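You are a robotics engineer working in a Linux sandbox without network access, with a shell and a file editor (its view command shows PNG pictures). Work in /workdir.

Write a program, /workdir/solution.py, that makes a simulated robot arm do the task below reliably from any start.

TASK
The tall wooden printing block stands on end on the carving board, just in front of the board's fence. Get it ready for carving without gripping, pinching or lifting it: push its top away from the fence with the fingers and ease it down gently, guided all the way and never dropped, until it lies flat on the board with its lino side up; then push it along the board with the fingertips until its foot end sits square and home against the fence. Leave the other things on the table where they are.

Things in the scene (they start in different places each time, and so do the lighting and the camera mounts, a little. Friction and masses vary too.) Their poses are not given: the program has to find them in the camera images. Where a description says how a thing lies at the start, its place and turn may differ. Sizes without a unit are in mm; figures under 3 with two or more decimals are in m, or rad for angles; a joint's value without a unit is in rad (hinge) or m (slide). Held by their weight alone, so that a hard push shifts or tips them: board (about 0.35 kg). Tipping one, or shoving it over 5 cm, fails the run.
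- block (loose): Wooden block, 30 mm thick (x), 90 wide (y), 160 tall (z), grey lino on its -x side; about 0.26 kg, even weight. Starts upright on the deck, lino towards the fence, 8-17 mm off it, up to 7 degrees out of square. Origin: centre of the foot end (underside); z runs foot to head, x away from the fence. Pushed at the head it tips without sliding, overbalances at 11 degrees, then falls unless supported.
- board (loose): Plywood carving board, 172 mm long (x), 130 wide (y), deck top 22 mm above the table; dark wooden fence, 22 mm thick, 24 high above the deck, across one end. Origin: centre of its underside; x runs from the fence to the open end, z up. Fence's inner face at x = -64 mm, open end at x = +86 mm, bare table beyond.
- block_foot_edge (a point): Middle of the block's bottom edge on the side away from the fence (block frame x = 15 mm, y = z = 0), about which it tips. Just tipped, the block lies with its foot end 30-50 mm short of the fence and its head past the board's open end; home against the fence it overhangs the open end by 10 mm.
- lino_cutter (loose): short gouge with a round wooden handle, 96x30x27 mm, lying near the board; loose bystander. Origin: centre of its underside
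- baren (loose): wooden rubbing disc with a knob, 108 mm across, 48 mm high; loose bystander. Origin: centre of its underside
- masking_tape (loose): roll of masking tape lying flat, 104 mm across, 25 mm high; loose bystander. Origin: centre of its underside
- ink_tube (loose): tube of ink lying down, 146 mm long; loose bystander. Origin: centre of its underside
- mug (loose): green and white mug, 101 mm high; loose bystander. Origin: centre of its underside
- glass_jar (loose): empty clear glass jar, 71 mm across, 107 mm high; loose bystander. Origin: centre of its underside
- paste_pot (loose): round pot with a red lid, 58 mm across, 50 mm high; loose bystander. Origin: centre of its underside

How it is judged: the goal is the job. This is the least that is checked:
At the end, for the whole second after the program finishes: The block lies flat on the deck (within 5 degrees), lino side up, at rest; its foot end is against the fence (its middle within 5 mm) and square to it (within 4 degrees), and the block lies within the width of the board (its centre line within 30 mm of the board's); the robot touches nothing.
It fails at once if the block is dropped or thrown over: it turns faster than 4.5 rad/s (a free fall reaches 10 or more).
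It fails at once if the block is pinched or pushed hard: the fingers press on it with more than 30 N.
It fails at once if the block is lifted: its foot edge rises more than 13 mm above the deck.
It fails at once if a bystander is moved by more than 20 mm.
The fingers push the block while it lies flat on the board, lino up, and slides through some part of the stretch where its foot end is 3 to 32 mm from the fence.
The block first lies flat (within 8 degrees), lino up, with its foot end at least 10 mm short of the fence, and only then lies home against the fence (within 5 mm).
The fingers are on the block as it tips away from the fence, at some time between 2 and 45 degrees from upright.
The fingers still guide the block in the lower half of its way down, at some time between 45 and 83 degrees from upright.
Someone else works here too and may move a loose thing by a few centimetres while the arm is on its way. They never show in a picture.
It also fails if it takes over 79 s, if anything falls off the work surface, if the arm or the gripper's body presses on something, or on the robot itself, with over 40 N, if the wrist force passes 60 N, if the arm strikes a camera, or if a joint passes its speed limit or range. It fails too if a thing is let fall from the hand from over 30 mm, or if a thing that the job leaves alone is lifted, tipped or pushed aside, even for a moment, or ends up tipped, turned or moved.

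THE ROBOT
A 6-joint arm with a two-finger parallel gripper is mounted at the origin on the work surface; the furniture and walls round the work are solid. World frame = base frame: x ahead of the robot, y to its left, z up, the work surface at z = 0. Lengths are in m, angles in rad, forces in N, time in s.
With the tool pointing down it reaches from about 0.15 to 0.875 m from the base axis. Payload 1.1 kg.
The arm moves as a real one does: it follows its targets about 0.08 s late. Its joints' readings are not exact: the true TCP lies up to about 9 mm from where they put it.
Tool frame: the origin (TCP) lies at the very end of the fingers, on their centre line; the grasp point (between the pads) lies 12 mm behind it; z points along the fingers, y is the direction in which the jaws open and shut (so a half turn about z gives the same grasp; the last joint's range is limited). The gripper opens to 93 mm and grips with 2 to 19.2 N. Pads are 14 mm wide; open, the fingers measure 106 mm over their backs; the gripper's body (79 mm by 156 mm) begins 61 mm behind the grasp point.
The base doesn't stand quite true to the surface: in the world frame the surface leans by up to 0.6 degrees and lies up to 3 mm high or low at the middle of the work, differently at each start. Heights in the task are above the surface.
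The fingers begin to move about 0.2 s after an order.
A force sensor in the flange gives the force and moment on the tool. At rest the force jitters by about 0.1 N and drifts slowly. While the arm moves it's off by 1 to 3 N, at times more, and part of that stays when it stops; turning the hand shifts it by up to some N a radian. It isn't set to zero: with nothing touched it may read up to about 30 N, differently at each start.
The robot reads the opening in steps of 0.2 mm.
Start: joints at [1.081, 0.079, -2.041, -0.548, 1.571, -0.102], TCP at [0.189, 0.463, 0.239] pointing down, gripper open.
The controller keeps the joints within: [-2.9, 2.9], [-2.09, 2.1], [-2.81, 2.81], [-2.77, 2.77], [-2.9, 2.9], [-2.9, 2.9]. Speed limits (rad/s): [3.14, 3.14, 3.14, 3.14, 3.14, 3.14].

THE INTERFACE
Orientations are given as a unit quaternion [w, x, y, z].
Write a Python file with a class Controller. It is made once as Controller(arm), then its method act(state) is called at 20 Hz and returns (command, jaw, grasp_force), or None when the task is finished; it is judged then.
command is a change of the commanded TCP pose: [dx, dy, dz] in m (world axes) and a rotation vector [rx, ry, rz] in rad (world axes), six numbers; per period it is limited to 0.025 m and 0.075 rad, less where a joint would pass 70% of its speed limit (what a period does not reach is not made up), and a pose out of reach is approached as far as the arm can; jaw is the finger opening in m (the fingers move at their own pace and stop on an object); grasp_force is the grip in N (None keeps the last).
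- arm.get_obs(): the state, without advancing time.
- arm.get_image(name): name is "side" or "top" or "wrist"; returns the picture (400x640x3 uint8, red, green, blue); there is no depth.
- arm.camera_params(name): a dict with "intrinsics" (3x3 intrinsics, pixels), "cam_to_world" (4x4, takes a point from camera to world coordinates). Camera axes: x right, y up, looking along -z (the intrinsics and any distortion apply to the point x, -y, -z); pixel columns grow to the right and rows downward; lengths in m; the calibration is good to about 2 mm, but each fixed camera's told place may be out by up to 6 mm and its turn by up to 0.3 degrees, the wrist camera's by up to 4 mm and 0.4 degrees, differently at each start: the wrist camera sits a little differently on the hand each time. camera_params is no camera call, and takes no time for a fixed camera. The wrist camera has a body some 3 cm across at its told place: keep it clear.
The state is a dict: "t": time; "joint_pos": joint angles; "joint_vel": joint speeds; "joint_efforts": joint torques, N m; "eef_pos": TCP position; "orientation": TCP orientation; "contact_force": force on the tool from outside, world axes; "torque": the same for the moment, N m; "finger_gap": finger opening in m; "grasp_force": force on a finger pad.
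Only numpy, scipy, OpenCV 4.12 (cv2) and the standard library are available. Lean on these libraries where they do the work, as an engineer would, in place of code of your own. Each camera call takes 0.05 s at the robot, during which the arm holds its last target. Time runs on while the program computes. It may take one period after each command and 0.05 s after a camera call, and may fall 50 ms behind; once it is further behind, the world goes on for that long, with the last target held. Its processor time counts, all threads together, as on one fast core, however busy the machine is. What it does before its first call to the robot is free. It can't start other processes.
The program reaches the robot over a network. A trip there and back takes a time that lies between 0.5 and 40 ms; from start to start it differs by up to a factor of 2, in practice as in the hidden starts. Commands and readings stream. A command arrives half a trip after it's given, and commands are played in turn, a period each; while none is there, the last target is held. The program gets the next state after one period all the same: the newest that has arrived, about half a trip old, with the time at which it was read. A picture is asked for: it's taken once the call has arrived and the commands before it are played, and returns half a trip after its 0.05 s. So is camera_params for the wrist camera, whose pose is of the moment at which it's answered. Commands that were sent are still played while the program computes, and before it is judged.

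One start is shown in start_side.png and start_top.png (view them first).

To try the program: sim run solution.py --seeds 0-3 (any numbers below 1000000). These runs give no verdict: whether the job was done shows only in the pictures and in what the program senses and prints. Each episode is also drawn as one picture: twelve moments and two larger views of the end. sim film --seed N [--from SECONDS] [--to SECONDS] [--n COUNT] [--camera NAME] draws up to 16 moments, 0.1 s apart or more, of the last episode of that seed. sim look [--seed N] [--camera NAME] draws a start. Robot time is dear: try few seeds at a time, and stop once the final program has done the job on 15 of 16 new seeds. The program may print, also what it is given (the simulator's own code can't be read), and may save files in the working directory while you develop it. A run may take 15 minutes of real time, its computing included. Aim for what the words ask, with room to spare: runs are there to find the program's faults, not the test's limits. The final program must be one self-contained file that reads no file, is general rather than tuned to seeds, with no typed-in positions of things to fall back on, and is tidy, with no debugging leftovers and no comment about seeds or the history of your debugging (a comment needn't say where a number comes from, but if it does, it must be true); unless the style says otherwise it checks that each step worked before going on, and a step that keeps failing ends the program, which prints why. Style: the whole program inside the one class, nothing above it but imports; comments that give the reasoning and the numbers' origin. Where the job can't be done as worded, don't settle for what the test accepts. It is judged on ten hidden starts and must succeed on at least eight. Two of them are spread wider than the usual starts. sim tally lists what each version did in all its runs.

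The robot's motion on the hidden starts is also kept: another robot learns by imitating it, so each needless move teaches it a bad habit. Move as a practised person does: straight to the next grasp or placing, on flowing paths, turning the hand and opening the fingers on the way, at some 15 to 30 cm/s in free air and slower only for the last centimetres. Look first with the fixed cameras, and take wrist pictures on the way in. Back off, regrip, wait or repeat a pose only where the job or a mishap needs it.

View /workdir/start_side.png

View /workdir/start_top.png

```bash
cd /workdir; ls -la; sim --help; sim run --help; sim look --help; sim film --help; nproc; python3 -V
```

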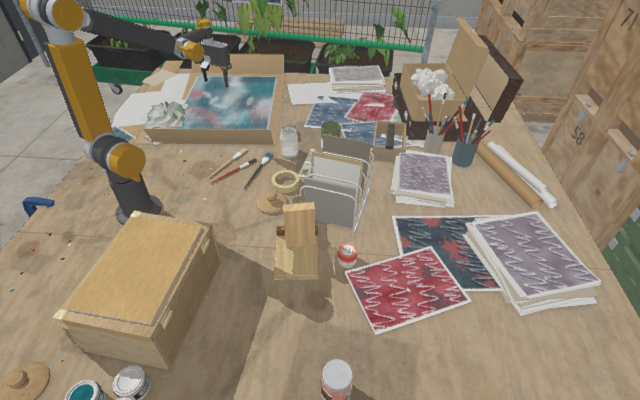

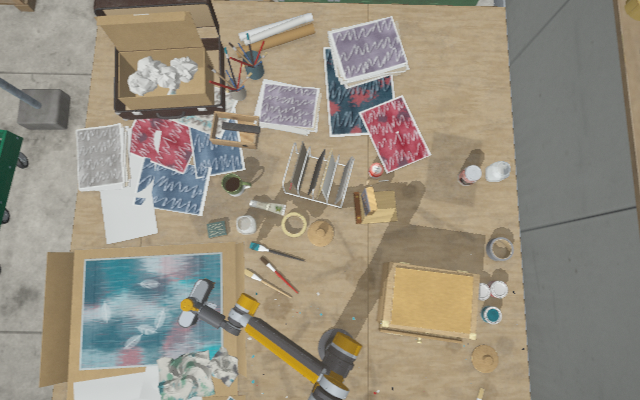

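```text
total 760
drwxr-xr-x  3 agent agent   4096 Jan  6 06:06 .
drwxr-xr-x 23 root  root    4096 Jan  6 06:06 ..
drwxr-xr-x  2 agent agent   4096 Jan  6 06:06 pics
-rw-r--r--  1 agent agent 380348 Jan  1  1970 start_side.png
-rw-r--r--  1 agent agent 383090 Jan  1  1970 start_top.png
usage: sim [-h] {run,look,film,tally} ...

positional arguments:
  {run,look,film,tally}

options:
  -h, --help            show this help message and exit
usage: sim run [-h] [--seeds SEEDS] [--film] program

positional arguments:
  program

options:
  -h, --help     show this help message and exit
  --seeds SEEDS
  --film
usage: sim look [-h] [--seed SEED] [--camera CAMERA]

options:
  -h, --help       show this help message and exit
  --seed SEED
  --camera CAMERA
usage: sim film [-h] [--seed SEED] [--from START] [--to STOP] [--n N]
                [--camera CAMERA]

options:
  -h, --help       show this help message and exit
  --seed SEED
  --from START
  --to STOP
  --n N
  --camera CAMERA
4
Python 3.13.15
```

```bash
cd /workdir; for s in 0 1 2 3; do sim look --seed $s; done; sim look --seed 0 --camera wrist; ls -la pics; sim tally; python3 -c "import cv2,scipy,numpy; print(cv2.__version__, scipy.__version__, numpy.__version__)"; pip list 2>/dev/null
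```

```text
picture: /workdir/pics/look_1.png
picture: /workdir/pics/look_2.png
picture: /workdir/pics/look_3.png
picture: /workdir/pics/look_4.png
picture: /workdir/pics/look_5.png
total 1924
drwxr-xr-x 2 agent agent   4096 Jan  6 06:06 .
drwxr-xr-x 3 agent agent   4096 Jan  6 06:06 ..
-rw-r--r-- 1 agent agent 387952 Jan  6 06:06 look_1.png
-rw-r--r-- 1 agent agent 392369 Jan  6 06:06 look_2.png
-rw-r--r-- 1 agent agent 399664 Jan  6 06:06 look_3.png
-rw-r--r-- 1 agent agent 390601 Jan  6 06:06 look_4.png
-rw-r--r-- 1 agent agent 382442 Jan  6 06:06 look_5.png
no runs yet
4.12.0 1.16.1 2.3.5
```

View /workdir/pics/look_1.png

View /workdir/pics/look_2.png

View /workdir/pics/look_3.png

View /workdir/pics/look_5.png

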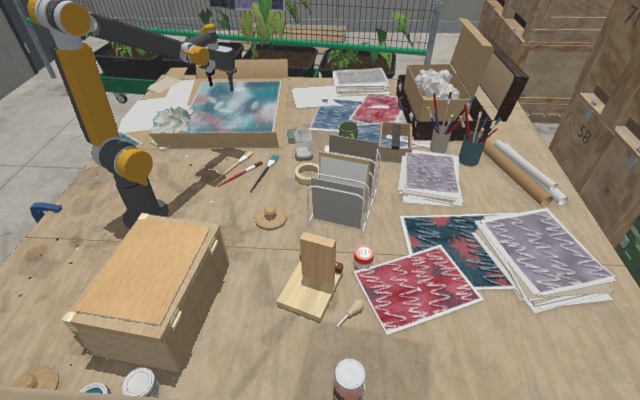

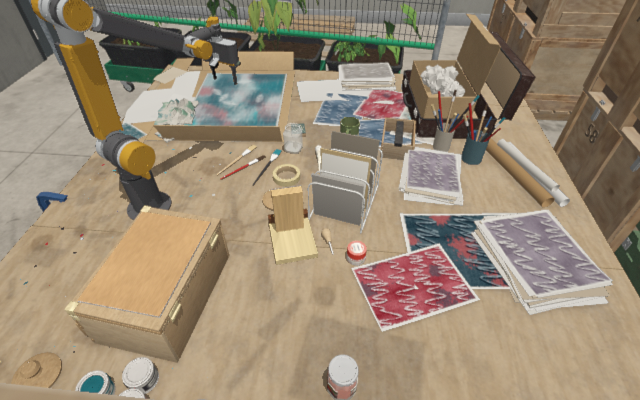

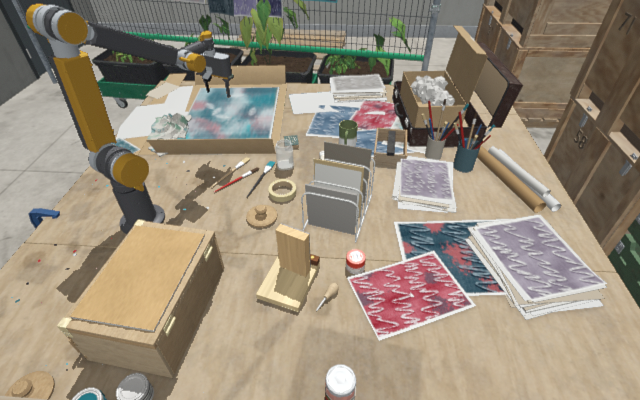

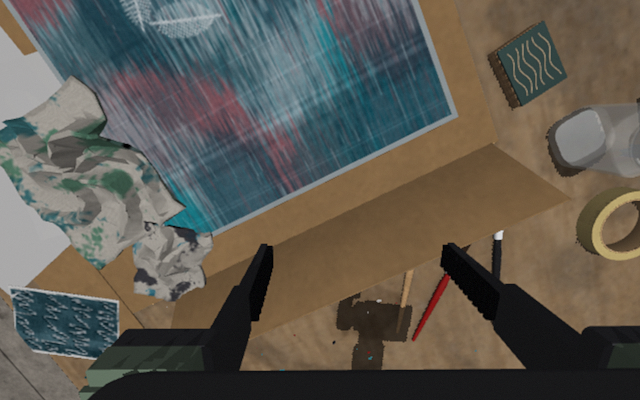

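```bash
mkdir -p /workdir/dev/data; cd /workdir; cat > dev/probe0.py <<'E'
import numpy as np, pickle, time, os
class Controller:
    def __init__(s, arm):
        s.arm=arm
    def act(s, st):
        d={'st':st}
        for n in ('top','side','wrist'):
            d[n]=s.arm.get_image(n); d[n+'_p']=s.arm.camera_params(n)
        np.set_printoptions(precision=4,suppress=True)
        print(st, d['top_p'], d['side_p'], d['wrist_p'], os.getcwd())
        pickle.dump(d,open('/workdir/dev/data/s_%d.pkl'%int(time.time()*1000),'wb'))
        return None
E
time sim run dev/probe0.py --seeds 0-1; ls dev/data
```

```text
seed 0: ran (1.52 s)
  peaks (forces smoothed over 0.04 s; joint_speed as a share of its limit): {'wrist_N': 0.01, 'joint_speed': 0.0}
  printed:
    {'t': 0.0, 'joint_pos': array([ 1.0807,  0.0793, -2.0405, -0.5476,  1.5708, -0.1023]), 'joint_vel': array([ 0.0016, -0.0006, -0.0035, -0.0012, -0.003 , -0.0008]), 'joint_efforts': array([-0.0041, -9.8714,  9.5694, -1.6808, -0.0059,  0.0063]), 'eef_pos': array([0.189 , 0.4627, 0.2381]), 'orientation': array([ 0.0003,  0.8301,  0.5576, -0.0006]), 'contact_force': array([  7.7839,  14.5717, -24.3827]), 'torque': array([ 0.3419, -0.4454, -0.1563]), 'grasp_force': 0.0, 'finger_gap': 0.0931} {'intrinsics': array([[432.7445,   0.    , 321.0574],
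           [  0.    , 432.7445, 196.4611],
           [  0.    ,   0.    ,   1.    ]]), 'cam_to_world': array([[ 0.0026,  0.985 , -0.1728,  0.2911],
           [-1.    ,  0.0019, -0.004 ,  0.0903],
           [-0.0036,  0.1728,  0.985 ,  1.7966],
           [ 0.    ,  0.    ,  0.    ,  1.    ]])} {'intrinsics': array([[385.2096,   0.    , 314.5168],
           [  0.    , 385.2096, 196.399 ],
           [  0.    ,   0.    ,   1.    ]]), 'cam_to_world': array([[ 0.9971, -0.0357,  0.0665,  0.6644],
           [ 0.0735,  0.6633, -0.7448, -0.9041],
           [-0.0175,  0.7475,  0.664 ,  0.9221],
           [ 0.    ,  0.    ,  0.    ,  1.    ]])} {'intrinsics': array([[279.8535,   0.    , 315.9941],
           [  0.    , 279.8535, 196.0661],
           [  0.    ,   0.    ,   1.    ]]), 'cam_to_world': array([[ 0.9257,  0.3637,  0.1036,  0.1962],
           [-0.3782,  0.8901,  0.2543,  0.5368],
           [ 0.0003, -0.2746,  0.9616,  0.3789],
           [ 0.    ,  0.    ,  0.    ,  1.    ]])} /workdir
seed 1: ran (1.52 s)
  peaks (forces smoothed over 0.04 s; joint_speed as a share of its limit): {'wrist_N': 0.02, 'joint_speed': 0.0}
  printed:
    {'t': 0.0, 'joint_pos': array([ 1.0807,  0.0792, -2.0405, -0.5476,  1.5708, -0.1023]), 'joint_vel': array([-0.0003,  0.001 , -0.0027,  0.0008,  0.0031,  0.0022]), 'joint_efforts': array([-0.0678, -9.7694,  9.6214, -1.6845,  0.0092,  0.0148]), 'eef_pos': array([0.189 , 0.4627, 0.2381]), 'orientation': array([ 0.0003,  0.8301,  0.5576, -0.0006]), 'contact_force': array([  2.0625, -14.169 ,  -6.2949]), 'torque': array([-0.1442,  0.0612, -0.1737]), 'grasp_force': 0.0, 'finger_gap': 0.0931} {'intrinsics': array([[432.7445,   0.    , 321.0574],
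           [  0.    , 432.7445, 196.4611],
           [  0.    ,   0.    ,   1.    ]]), 'cam_to_world': array([[-0.0191,  0.989 , -0.1467,  0.3054],
           [-0.9998, -0.0186,  0.0046,  0.0905],
           [ 0.0018,  0.1468,  0.9892,  1.7916],
           [ 0.    ,  0.    ,  0.    ,  1.    ]])} {'intrinsics': array([[385.2096,   0.    , 314.5168],
           [  0.    , 385.2096, 196.399 ],
           [  0.    ,   0.    ,   1.    ]]), 'cam_to_world': array([[ 0.995 , -0.0552,  0.0828,  0.6896],
           [ 0.098 ,  0.6873, -0.7197, -0.8934],
           [-0.0172,  0.7243,  0.6893,  0.9477],
           [ 0.    ,  0.    ,  0.    ,  1.    ]])} {'intrinsics': array([[279.8535,   0.    , 315.9941],
           [  0.    , 279.8535, 196.0661],
           [  0.    ,   0.    ,   1.    ]]), 'cam_to_world': array([[ 0.9257,  0.3637,  0.1036,  0.1962],
           [-0.3782,  0.8901,  0.2543,  0.5368],
           [ 0.0003, -0.2746,  0.9616,  0.379 ],
           [ 0.    ,  0.    ,  0.    ,  1.    ]])} /workdir
2 run
s_1799215703075.pkl
s_1799215703522.pkl

real	0m9.152s
user	0m0.071s
sys	0m0.020s
```

```bash
cd /workdir; sed -i '/print(st/d' dev/probe0.py; sim run dev/probe0.py --seeds 2-13 | tail -1; cd dev/data; i=0; for f in $(ls s_*.pkl); do mv $f start$i.pkl; i=$((i+1)); done; cd ..
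cat > view0.py <<'E'
import pickle,cv2,numpy as np
def proj(p,P):
    T=np.linalg.inv(p['cam_to_world']); c=(P@T[:3,:3].T+T[:3,3])*[1,-1,-1]; u=c@p['intrinsics'].T; return u[...,:2]/u[...,2:]
for n in ('top','side'):
    ims=[]
    for i in range(12):
        d=pickle.load(open(f'data/start{i}.pkl','rb'))
        u=proj(d[n+'_p'],np.array([.5,-.14,.05])).astype(int); r=65 if n=='top' else 90
        ims.append(cv2.resize(d[n][u[1]-r:u[1]+r,u[0]-r:u[0]+r,::-1],(400,400),interpolation=cv2.INTER_CUBIC))
    cv2.imwrite(f'{n}.png',np.vstack([np.hstack(ims[k:k+4]) for k in (0,4,8)]))
E
python3 view0.py
```

View /workdir/dev/top.png

View /workdir/dev/side.png

```text
12 run
```

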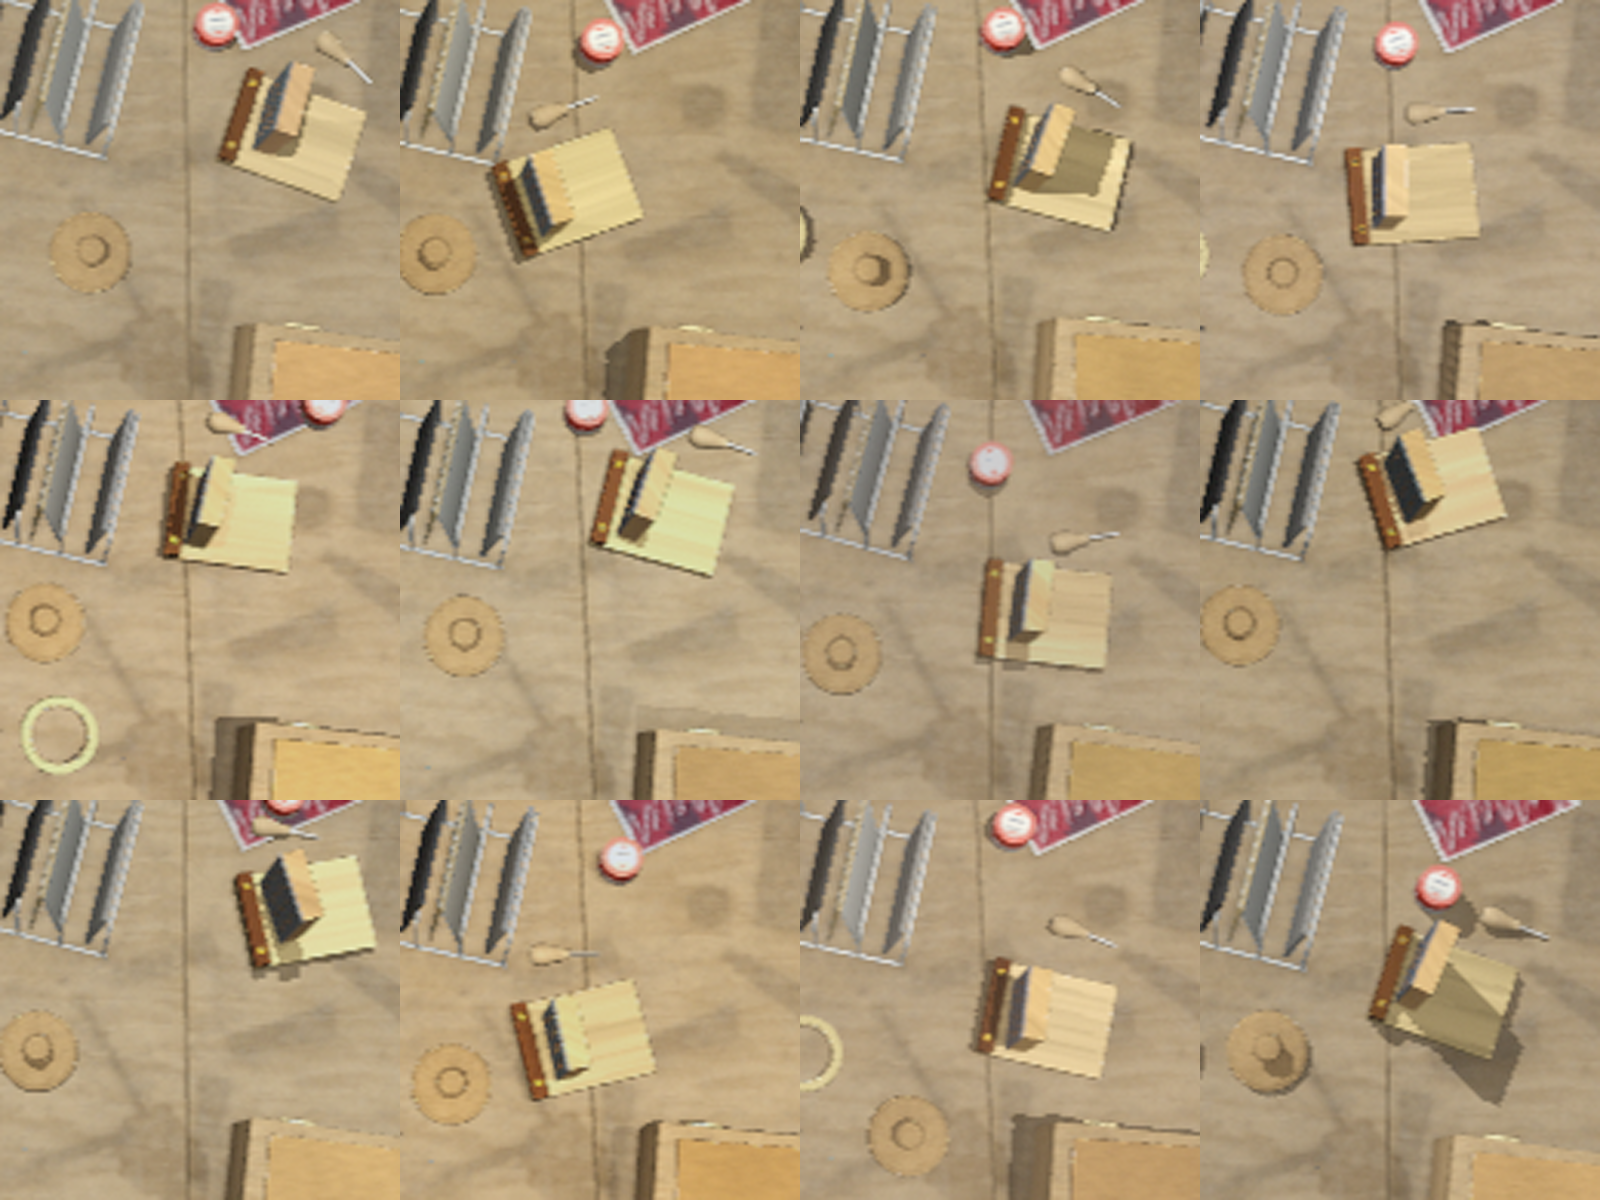

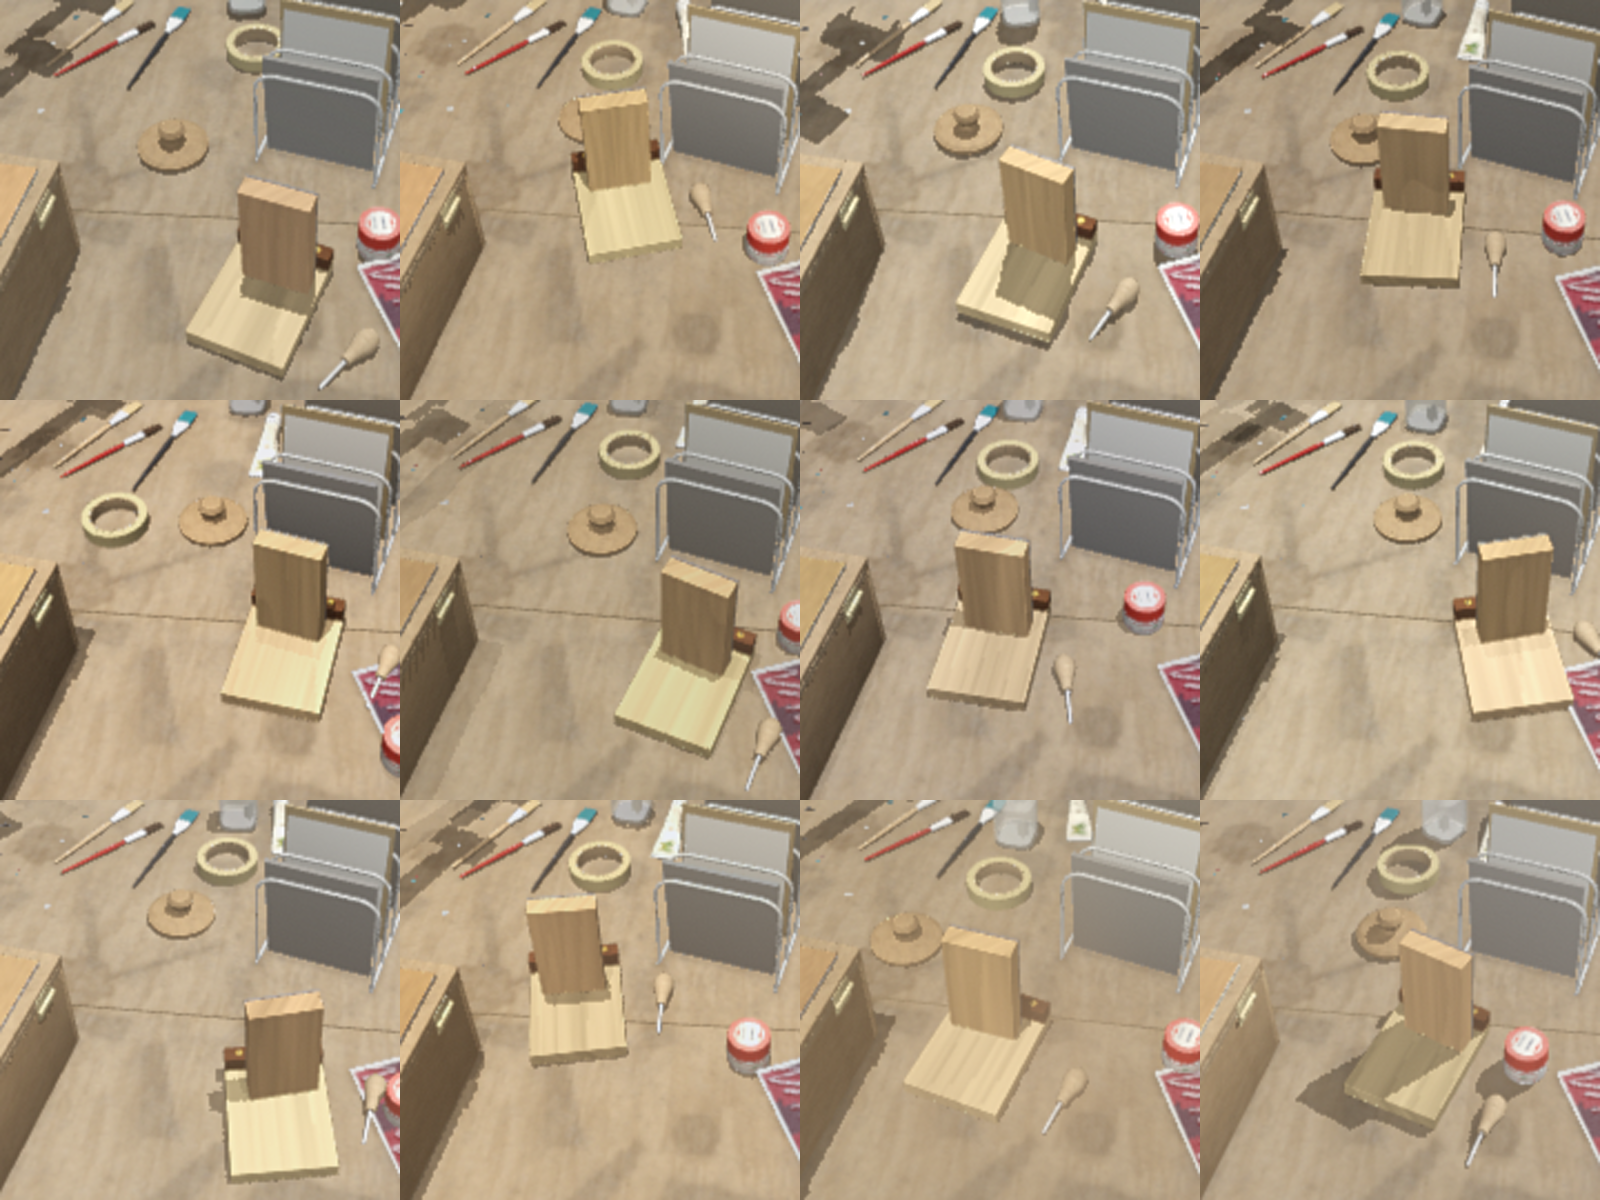

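```bash
cd /workdir/dev; cat > c0.py <<'E'
import pickle,cv2,numpy as np,time
def proj(p,P):
    T=np.linalg.inv(p['cam_to_world']); c=(P@T[:3,:3].T+T[:3,3])*[1,-1,-1]; u=c@p['intrinsics'].T; return u[...,:2]/u[...,2:]
def back(p,uv,z):
    d=np.linalg.inv(p['intrinsics'])@[*uv,1]*[1,-1,-1]; T=p['cam_to_world']; d=T[:3,:3]@d; return T[:3,3]+d*(z-T[2,3])/d[2]
def fence(img,p):
    s=.004; xs=np.arange(0.1,.9,s); ys=np.arange(-.7,.7,s)
    G=np.stack([*np.meshgrid(xs,ys),np.full((len(ys),len(xs)),.046)],-1)
    m=cv2.remap(img,proj(p,G).astype('f4'),None,cv2.INTER_LINEAR)
    f=np.log(m.astype('f4')+10)
    brown=np.clip(np.minimum((f[...,0]-f[...,1]-.2)/.15,(f[...,1]-f[...,2])/.1),0,1)
    g=np.arange(-22,23)*s; X,Y=np.meshgrid(g,g)
    A=np.radians(np.arange(0,180,5)); out=[]
    for a in A:
        u=abs(X*np.cos(a)+Y*np.sin(a)); v=abs(-X*np.sin(a)+Y*np.cos(a))
        i=(u<.011)&(v<.065); o=(u<.024)&(v<.078)&~i
        out.append(cv2.filter2D(brown,-1,(i/i.sum()-o/o.sum()).astype('f4')))
    out=np.array(out); b=out.max(0); r=[]
    for k in range(3):
        j,i=np.unravel_index(b.argmax(),b.shape); r.append((xs[i],ys[j],A[out[:,j,i].argmax()],b[j,i])); cv2.circle(b,(int(i),int(j)),15,0,-1)
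    return r,m,brown
if __name__=='__main__':
  for i in range(14):
    d=pickle.load(open(f'data/start{i}.pkl','rb')); t=time.time()
    r,m,b=fence(d['top'],d['top_p']); print(i,np.round(r,3).tolist(),round(time.time()-t,3))
  s=.002; xs=np.arange(0.,.9,s); ys=np.arange(-.7,.5,s)
  G=np.stack([*np.meshgrid(xs,ys[::-1]),np.zeros((len(ys),len(xs)))],-1)
  m=cv2.remap(d['top'],proj(d['top_p'],G).astype('f4'),None,cv2.INTER_CUBIC)[...,::-1].copy()
  for k in range(0,600,50): m[k,::3]=0; m[::3,min(k,449)]=0
  cv2.imwrite('o.png',cv2.resize(m,None,fx=2,fy=2))
E
python3 c0.py
```

View /workdir/dev/o.png

```text
0 [[0.616, -0.192, 1.222, 0.727], [0.256, 0.208, 2.356, 0.503], [0.672, -0.216, 1.134, 0.364]] 0.182
1 [[0.492, -0.024, 1.92, 0.775], [0.248, 0.212, 2.356, 0.545], [0.432, -0.044, 1.92, 0.355]] 0.168
2 [[0.568, -0.148, 1.309, 0.808], [0.256, 0.208, 2.356, 0.606], [0.508, -0.132, 1.309, 0.378]] 0.154
3 [[0.512, -0.076, 1.658, 0.773], [0.252, 0.196, 2.356, 0.442], [0.452, -0.08, 1.571, 0.409]] 0.152
4 [[0.628, -0.112, 1.396, 0.753], [0.252, 0.204, 2.356, 0.58], [0.688, -0.12, 1.396, 0.385]] 0.156
5 [[0.64, -0.156, 1.309, 0.722], [0.244, 0.208, 2.356, 0.586], [0.7, -0.176, 1.222, 0.345]] 0.151
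6 [[0.496, -0.124, 1.484, 0.56], [0.252, 0.204, 2.356, 0.524], [0.436, -0.12, 1.571, 0.293]] 0.15
7 [[0.64, -0.112, 1.833, 0.802], [0.256, 0.204, 2.356, 0.559], [0.58, -0.128, 1.833, 0.388]] 0.15
8 [[0.616, -0.208, 1.745, 0.826], [0.26, 0.208, 2.356, 0.561], [0.556, -0.22, 1.745, 0.402]] 0.153
9 [[0.44, -0.04, 1.745, 0.825], [0.252, 0.204, 2.356, 0.592], [0.38, -0.052, 1.745, 0.395]] 0.149
10 [[0.5, -0.128, 1.309, 0.615], [0.252, 0.208, 2.356, 0.56], [0.44, -0.112, 1.309, 0.313]] 0.153
11 [[0.544, -0.128, 1.222, 0.768], [0.24, 0.204, 2.356, 0.559], [0.604, -0.148, 1.222, 0.389]] 0.151
12 [[0.456, -0.092, 1.309, 0.677], [0.252, 0.212, 2.356, 0.557], [0.516, -0.108, 1.309, 0.356]] 0.158
13 [[0.604, -0.052, 1.396, 0.693], [0.256, 0.208, 2.356, 0.541], [0.664, -0.06, 1.484, 0.334]] 0.151
```

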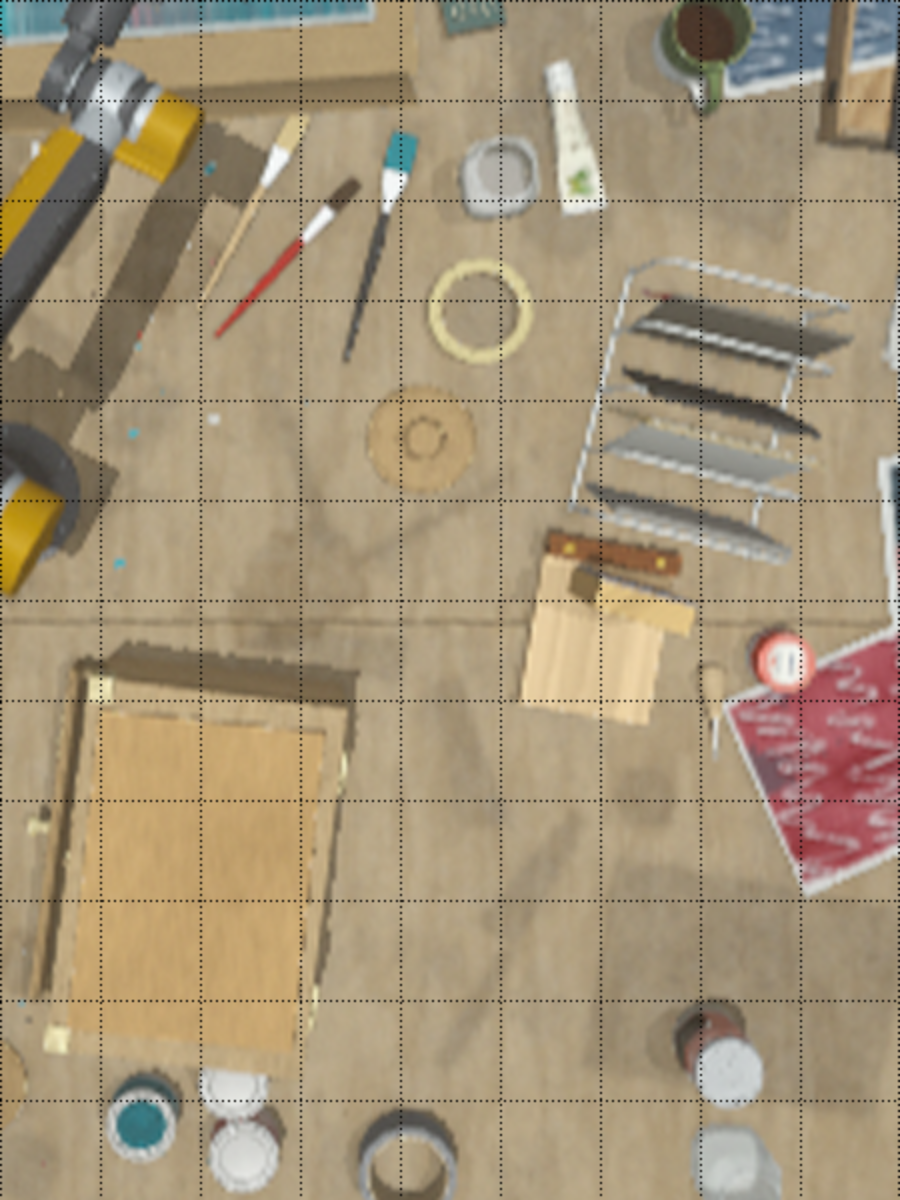

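```bash
cd /workdir/dev; cat > v1.py <<'E'
from c0 import *
d=pickle.load(open('data/start12.pkl','rb'))
im=cv2.resize(d['side'][...,::-1],None,fx=3,fy=3,interpolation=cv2.INTER_CUBIC)
for P in [(.355,-.172),(.32,-.5),(.575,-.005)]:
  for z in np.arange(0,.21,.02):
    u=proj(d['side_p'],np.array([*P,z]))*3+1; cv2.circle(im,tuple(u.astype(int)),2,(0,0,255) if abs(z-.1)>.001 else (255,0,0),-1)
cv2.imwrite('o.png',im[:,:1400])
w=cv2.resize(d['wrist'][200:,60:620,::-1],None,fx=3,fy=3,interpolation=cv2.INTER_CUBIC)
cv2.imwrite('o2.png',(255*(w/255)**.5).astype('u1'))
E
python3 v1.py
```

View /workdir/dev/o.png

View /workdir/dev/o2.png

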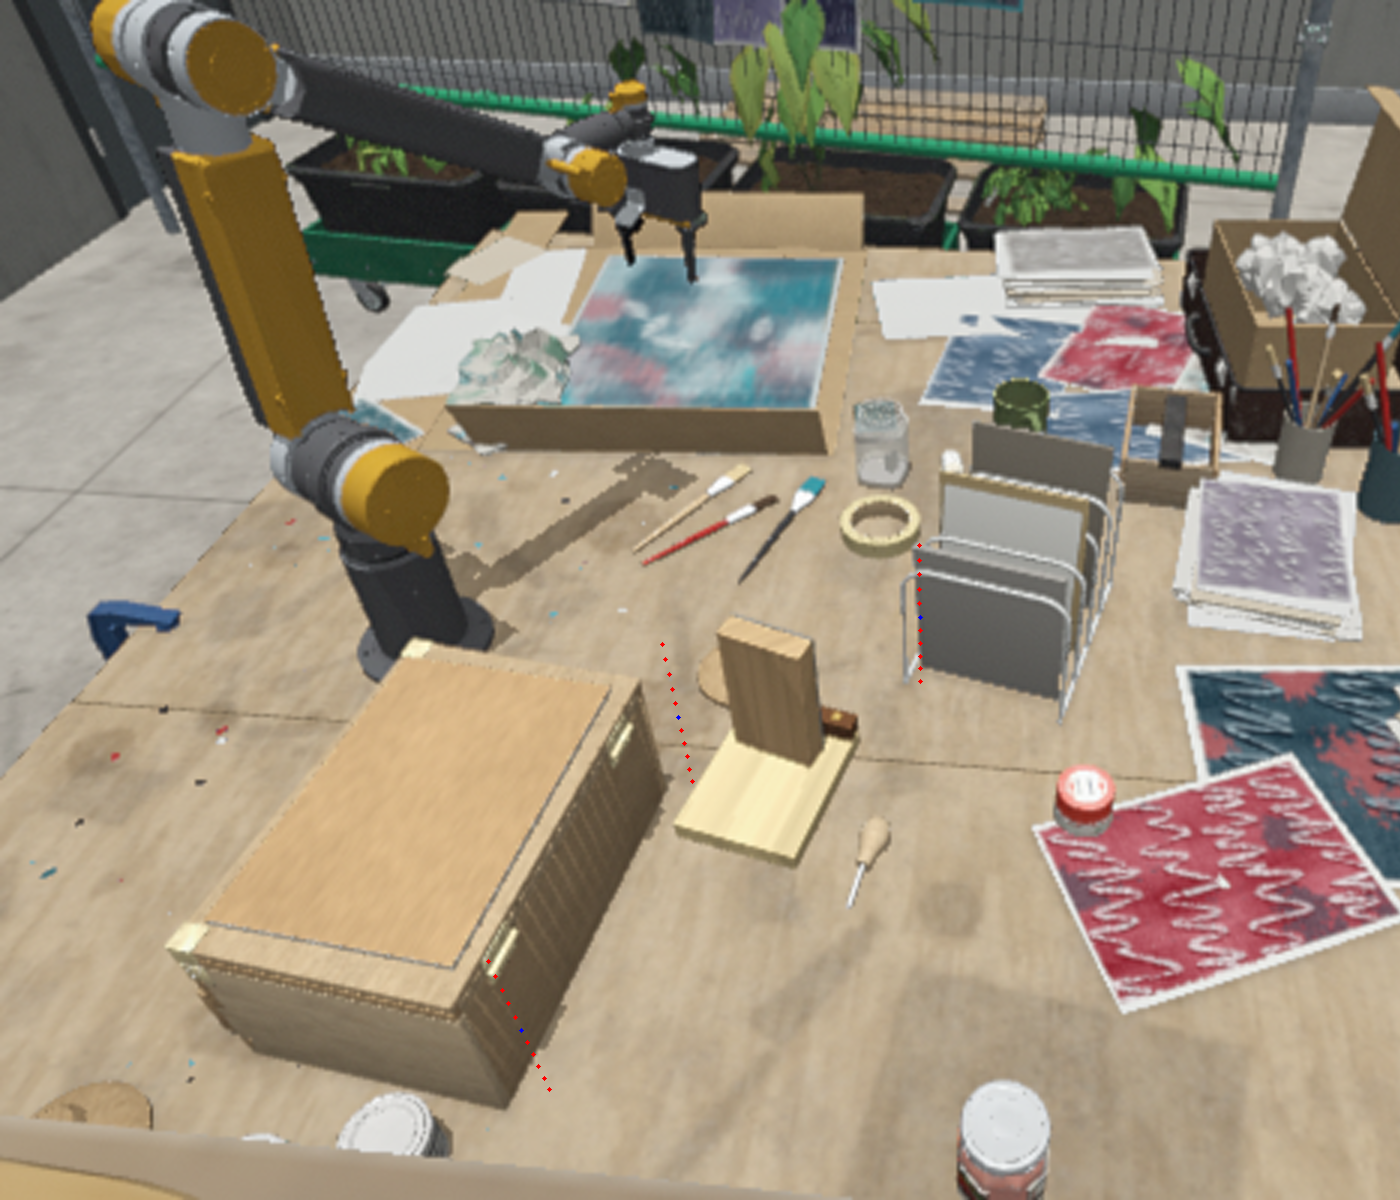

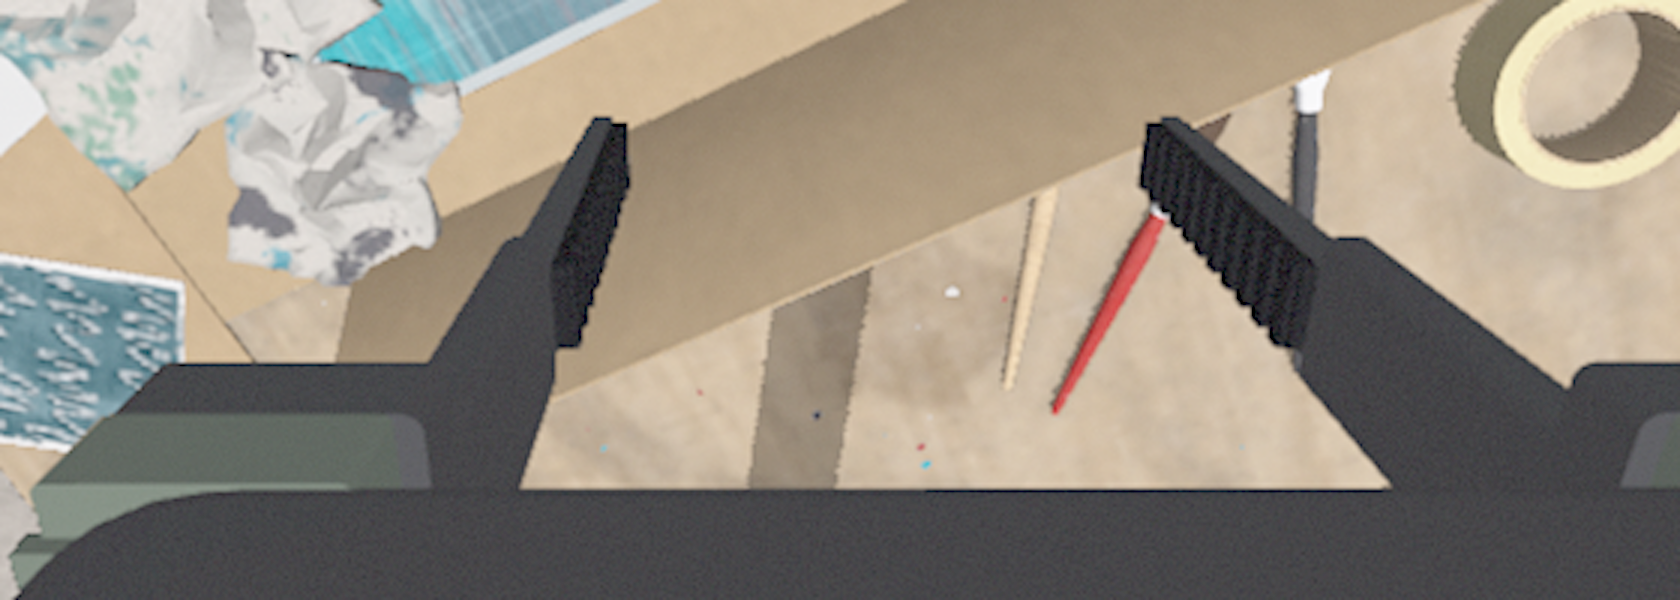

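```bash
cd /workdir/dev; cat > vis.py <<'E'
import itertools
import cv2
import numpy as np
from scipy.optimize import least_squares
from scipy.spatial.transform import Rotation

class Vis:
    DECK = np.array([[-.086, -.065, 0], [.086, .065, .022]])
    FENCE = np.array([[-.086, -.065, .022], [-.064, .065, .046]])
    BLOCK = np.array([[-.030, -.045, 0], [0, .045, .160]])
    X, Y, Z, ROLL, PITCH, YAW, U, V, SKEW, TIP = range(10)

    def __init__(self):
        cv2.setNumThreads(1)
        points, tangents, body, edge = [], [], [], []
        for on_block, box in ((0, self.DECK), (0, self.FENCE), (1, self.BLOCK)):
            for axis, i, j in itertools.product(range(3), (0, 1), (0, 1)):
                count = max(3, round((box[1, axis] - box[0, axis]) / .012))
                for share in (np.arange(count) + .5) / count:
                    share3 = np.roll([share, i, j], axis)
                    points.append(box[0] + share3 * (box[1] - box[0]))
                    tangents.append(np.eye(3)[axis])
                    body.append(on_block)
        self.points, self.tangents, self.on_block = np.array(points), np.array(tangents), np.array(body, bool)

    @staticmethod
    def pose(position, rotvec):
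        T = np.eye(4)
        T[:3, :3], T[:3, 3] = cv2.Rodrigues(np.array(rotvec, float))[0], position
        return T

    @staticmethod
    def apply(T, p):
        return p @ T[:3, :3].T + T[:3, 3]

    def frames(self, s):
        board = self.pose(s[:3], [s[self.ROLL], s[self.PITCH], 0]) @ self.pose(0, [0, 0, s[self.YAW]])
        foot = board @ self.pose([s[self.U], s[self.V], self.DECK[1, 2]], [0, 0, s[self.SKEW]])
        return board, foot @ self.pose(0, [0, s[self.TIP], 0])

    def place(self, s, points, on_block):
        board, block = self.frames(s)
        return np.where(on_block[:, None], self.apply(block, points), self.apply(board, points))

    def view(self, image, K, T, hand=None):
        P = K @ np.diag([1., -1, -1]) @ np.linalg.inv(T)[:3]
        return dict(log=np.log(image.astype(np.float32) + 12), P=P, eye=T[:3, 3], hand=hand or [])

    def project(self, view, p):
        h = self.apply(view['P'], p)
        return h[..., :2] / h[..., 2:]

    def outline(self, s, view):
        board, block = self.frames(s)
        world = self.place(s, self.points, self.on_block)
        px = self.project(view, world)
        seen = np.all((px > 6) & (px < np.array(view['log'].shape[1::-1]) - 7), axis=1)
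        for T, box in [(board, self.DECK), (board, self.FENCE), (block, self.BLOCK)] + view['hand']:
            inv = np.linalg.inv(T)
            eye = self.apply(inv, view['eye'])
            hits = (box + [[2e-4], [-2e-4]] - eye)[:, None] / (self.apply(inv, world) - eye + 1e-12)
            enter, leave = hits.min(0).max(1), hits.max(0).min(1)
            seen &= ~((enter < leave) & (enter < 1) & (leave > 0))
        along = self.project(view, self.place(s, self.points + 1e-3 * self.tangents, self.on_block)) - px
        along /= np.linalg.norm(along, axis=1, keepdims=True)
        return np.flatnonzero(seen), px[seen], along[seen]

    def contrast(self, view, px, along, reach):
        normal = along @ [[0, 1], [-1, 0]]
        steps = np.arange(-reach - 1, reach + 1.1, .5)
        grid = px[:, None] + steps[:, None] * normal[:, None]
        profile = sum(cv2.remap(view['log'], (grid + k * along[:, None]).astype(np.float32), None, cv2.INTER_LINEAR, borderMode=cv2.BORDER_REPLICATE) for k in (-1.5, 0, 1.5)) / 3
        step = profile[:, 3:] - profile[:, :-3]
        grey = step.mean(2, keepdims=True)
        return normal, (steps[3:] + steps[:-3]) / 2, np.sqrt(grey[..., 0]**2 + 4 * ((step - grey)**2).sum(2))

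    def fit(self, s0, view, sigma, reaches):
        s0, s = s0.copy(), s0.copy()
        free = np.flatnonzero(sigma)
        for reach in reaches:
            idx, px, along = self.outline(s, view)
            if len(idx) < 20: return s, np.zeros(2)
            normal, offsets, c = self.contrast(view, px, along, reach)
            peak = (c[:, 1:-1] >= c[:, :-2]) & (c[:, 1:-1] > c[:, 2:])
            merit = peak * np.sqrt(c[:, 1:-1]) * np.exp(-.5 * (offsets[1:-1] / (.7*reach))**2)
            k = merit.argmax(1) + 1
            a, b, d = (c[np.arange(len(k)), k + j] for j in (-1, 0, 1))
            weight = np.clip((b - .03) / .12, 0, 1) * peak.any(1)
            found = px + normal * (offsets[k] + .25 * np.clip((a - d) / np.minimum(a - 2 * b + d, -1e-6), -1, 1))[:, None]
            pts, on = self.points[idx], self.on_block[idx]
            scale = max(.5, reach / 4)
            def residual(z):
                s[free] = s0[free] + z * sigma[free]
                miss = ((self.project(view, self.place(s, pts, on)) - found) * normal).sum(1) / scale
                return np.r_[np.sqrt(weight) * np.sign(miss) * np.sqrt(np.log1p(miss**2)), z]
            z = least_squares(residual, (s - s0)[free] / sigma[free], max_nfev=5).x
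            r = residual(z)[:len(idx)]
        miss = np.abs(((self.project(view, self.place(s, pts, on)) - found) * normal).sum(1))
        good = (miss < 1) & (weight > .2)
        return s, np.array([good[~on].sum() / max((~on).sum(),10), good[on].sum() / max(on.sum(),10)])

    def draw(self, img, view, s, k=3, col=(0,0,255)):
        im = cv2.resize(img[..., ::-1], None, fx=k, fy=k, interpolation=cv2.INTER_CUBIC)
        idx, px, al = self.outline(s, view)
        for p,o in zip(px,self.on_block[idx]): cv2.circle(im, tuple(np.round(((p + .5) * k - .5)*16).astype(int)), 20, (255,0,0) if o else col, -1, cv2.LINE_AA, 4)
        return im, px.mean(0) * k
E
cat > t1.py <<'E'
from c0 import *; from vis import *
np.set_printoptions(precision=3,suppress=True,linewidth=200)
V=Vis(); ims=[]
for i in range(14):
    d=pickle.load(open(f'data/start{i}.pkl','rb'))
    vs={n:V.view(d[n],d[n+'_p']['intrinsics'],d[n+'_p']['cam_to_world']) for n in ('top','side')}
    r,_,_=fence(d['top'],d['top_p']); res=[]; t=time.time()
    for x,y,a,_ in r:
        for yaw in (a-np.pi/2,a+np.pi/2):
            yaw=yaw+np.pi/2; yaw=(yaw+np.pi)%(2*np.pi)-np.pi
            yaw+=np.pi/2*0
            pass
        for yaw in (a,a-np.pi):
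            s=np.array([x+.075*np.cos(yaw),y+.075*np.sin(yaw),0,0,0,yaw,-.021,0,0,0])
            s,q=V.fit(s,vs['top'],np.array([.01,.01,0,0,0,.1,.005,.01,.1,0]),(3,2,1.5))
            s2,q2=V.fit(s,vs['side'],np.array([.01,.01,0,0,0,.03,.003,.005,.05,0]),(6,3,1.5))
            res.append((q.sum()+q2.sum(),s,s2,q,q2))
    res.sort(key=lambda r:-r[0]); _,s,s2,q,q2=res[0]
    print(i,np.array([r[0] for r in res[:3]]),s[[0,1,5,6,7,8]],(s2-s)[[0,1,5,6,7,8]],q,q2,round(time.time()-t,2))
    for n,ss,k in (('top',s,4),('side',s2,2.5)):
        im,c=V.draw(d[n],vs[n],ss,k); c=c.astype(int); ims.append(im[c[1]-140:c[1]+140,c[0]-130:c[0]+130])
cv2.imwrite('o.png',np.vstack([np.hstack(ims[k:k+6]) for k in (0,6,12,18)]))
E
OMP_NUM_THREADS=1 python3 t1.py
```

View /workdir/dev/o.png

```text
0 [3.625 2.113 1.8  ] [ 0.594 -0.266 -1.921 -0.018  0.01   0.055] [-0.004  0.001  0.013 -0.001  0.     0.029] [0.977 0.972] [0.912 0.764] 0.65
1 [3.71  1.719 1.226] [ 0.517 -0.097 -1.239 -0.022 -0.001 -0.037] [ 0.003  0.003 -0.019  0.012 -0.001  0.007] [0.97  0.986] [0.796 0.958] 0.57
2 [3.724 1.96  1.597] [ 0.548 -0.222 -1.86  -0.019  0.002 -0.079] [-0.001  0.001  0.011  0.001  0.    -0.029] [0.977 0.958] [0.914 0.875] 0.58
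3 [3.78  1.785 1.772] [ 0.516 -0.153 -1.51  -0.023 -0.004 -0.068] [ 0.004 -0.001  0.01   0.002  0.003  0.051] [0.977 0.972] [0.969 0.861] 0.6
4 [3.868 2.2   1.772] [ 0.618 -0.186 -1.732 -0.025 -0.003 -0.13 ] [ 0.002 -0.002  0.018  0.001 -0.001  0.014] [0.992 0.944] [0.959 0.972] 0.62
5 [3.834 2.072 2.04 ] [ 0.62  -0.231 -1.878 -0.02  -0.002 -0.092] [ 0.007 -0.004  0.015 -0.001 -0.001  0.012] [0.977 0.931] [0.968 0.958] 0.62
6 [3.84  1.53  1.511] [ 0.491 -0.198 -1.657 -0.016  0.002 -0.021] [ 0.001  0.009 -0.005 -0.001  0.001 -0.005] [0.969 0.944] [0.968 0.958] 0.62
7 [3.676 1.862 1.774] [ 0.661 -0.186 -1.3   -0.018  0.005  0.05 ] [-0.008 -0.002 -0.004 -0.002  0.002 -0.   ] [0.837 0.986] [0.936 0.917] 0.62
8 [3.648 1.613 1.421] [ 0.632 -0.283 -1.37  -0.018  0.01   0.1  ] [-0.011 -0.001 -0.006 -0.    -0.001 -0.079] [0.828 0.986] [1.    0.833] 0.7
9 [3.923 1.938 1.763] [ 0.456 -0.115 -1.355 -0.017 -0.003 -0.033] [ 0.002 -0.006 -0.013 -0.001  0.002  0.039] [0.992 0.958] [1.    0.972] 0.6
10 [3.777 1.405 1.353] [ 0.482 -0.201 -1.826 -0.021 -0.006  0.091] [-0.003  0.005  0.012 -0.001  0.    -0.02 ] [0.954 0.944] [0.879 1.   ] 0.64
11 [3.598 2.259 1.462] [ 0.521 -0.2   -1.901 -0.024  0.007 -0.06 ] [ 0.011  0.002  0.013  0.001 -0.002 -0.033] [0.977 0.931] [0.871 0.819] 0.59
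12 [3.751 1.789 1.647] [ 0.442 -0.167 -1.811 -0.022 -0.007 -0.063] [-0.005 -0.004  0.029 -0.003  0.    -0.027] [0.931 0.986] [0.946 0.889] 0.59
13 [3.502 2.346 2.263] [ 0.594 -0.127 -1.747 -0.023  0.007 -0.089] [-0.009 -0.001  0.007 -0.002  0.001 -0.017] [0.954 0.75 ] [0.937 0.861] 0.6
```

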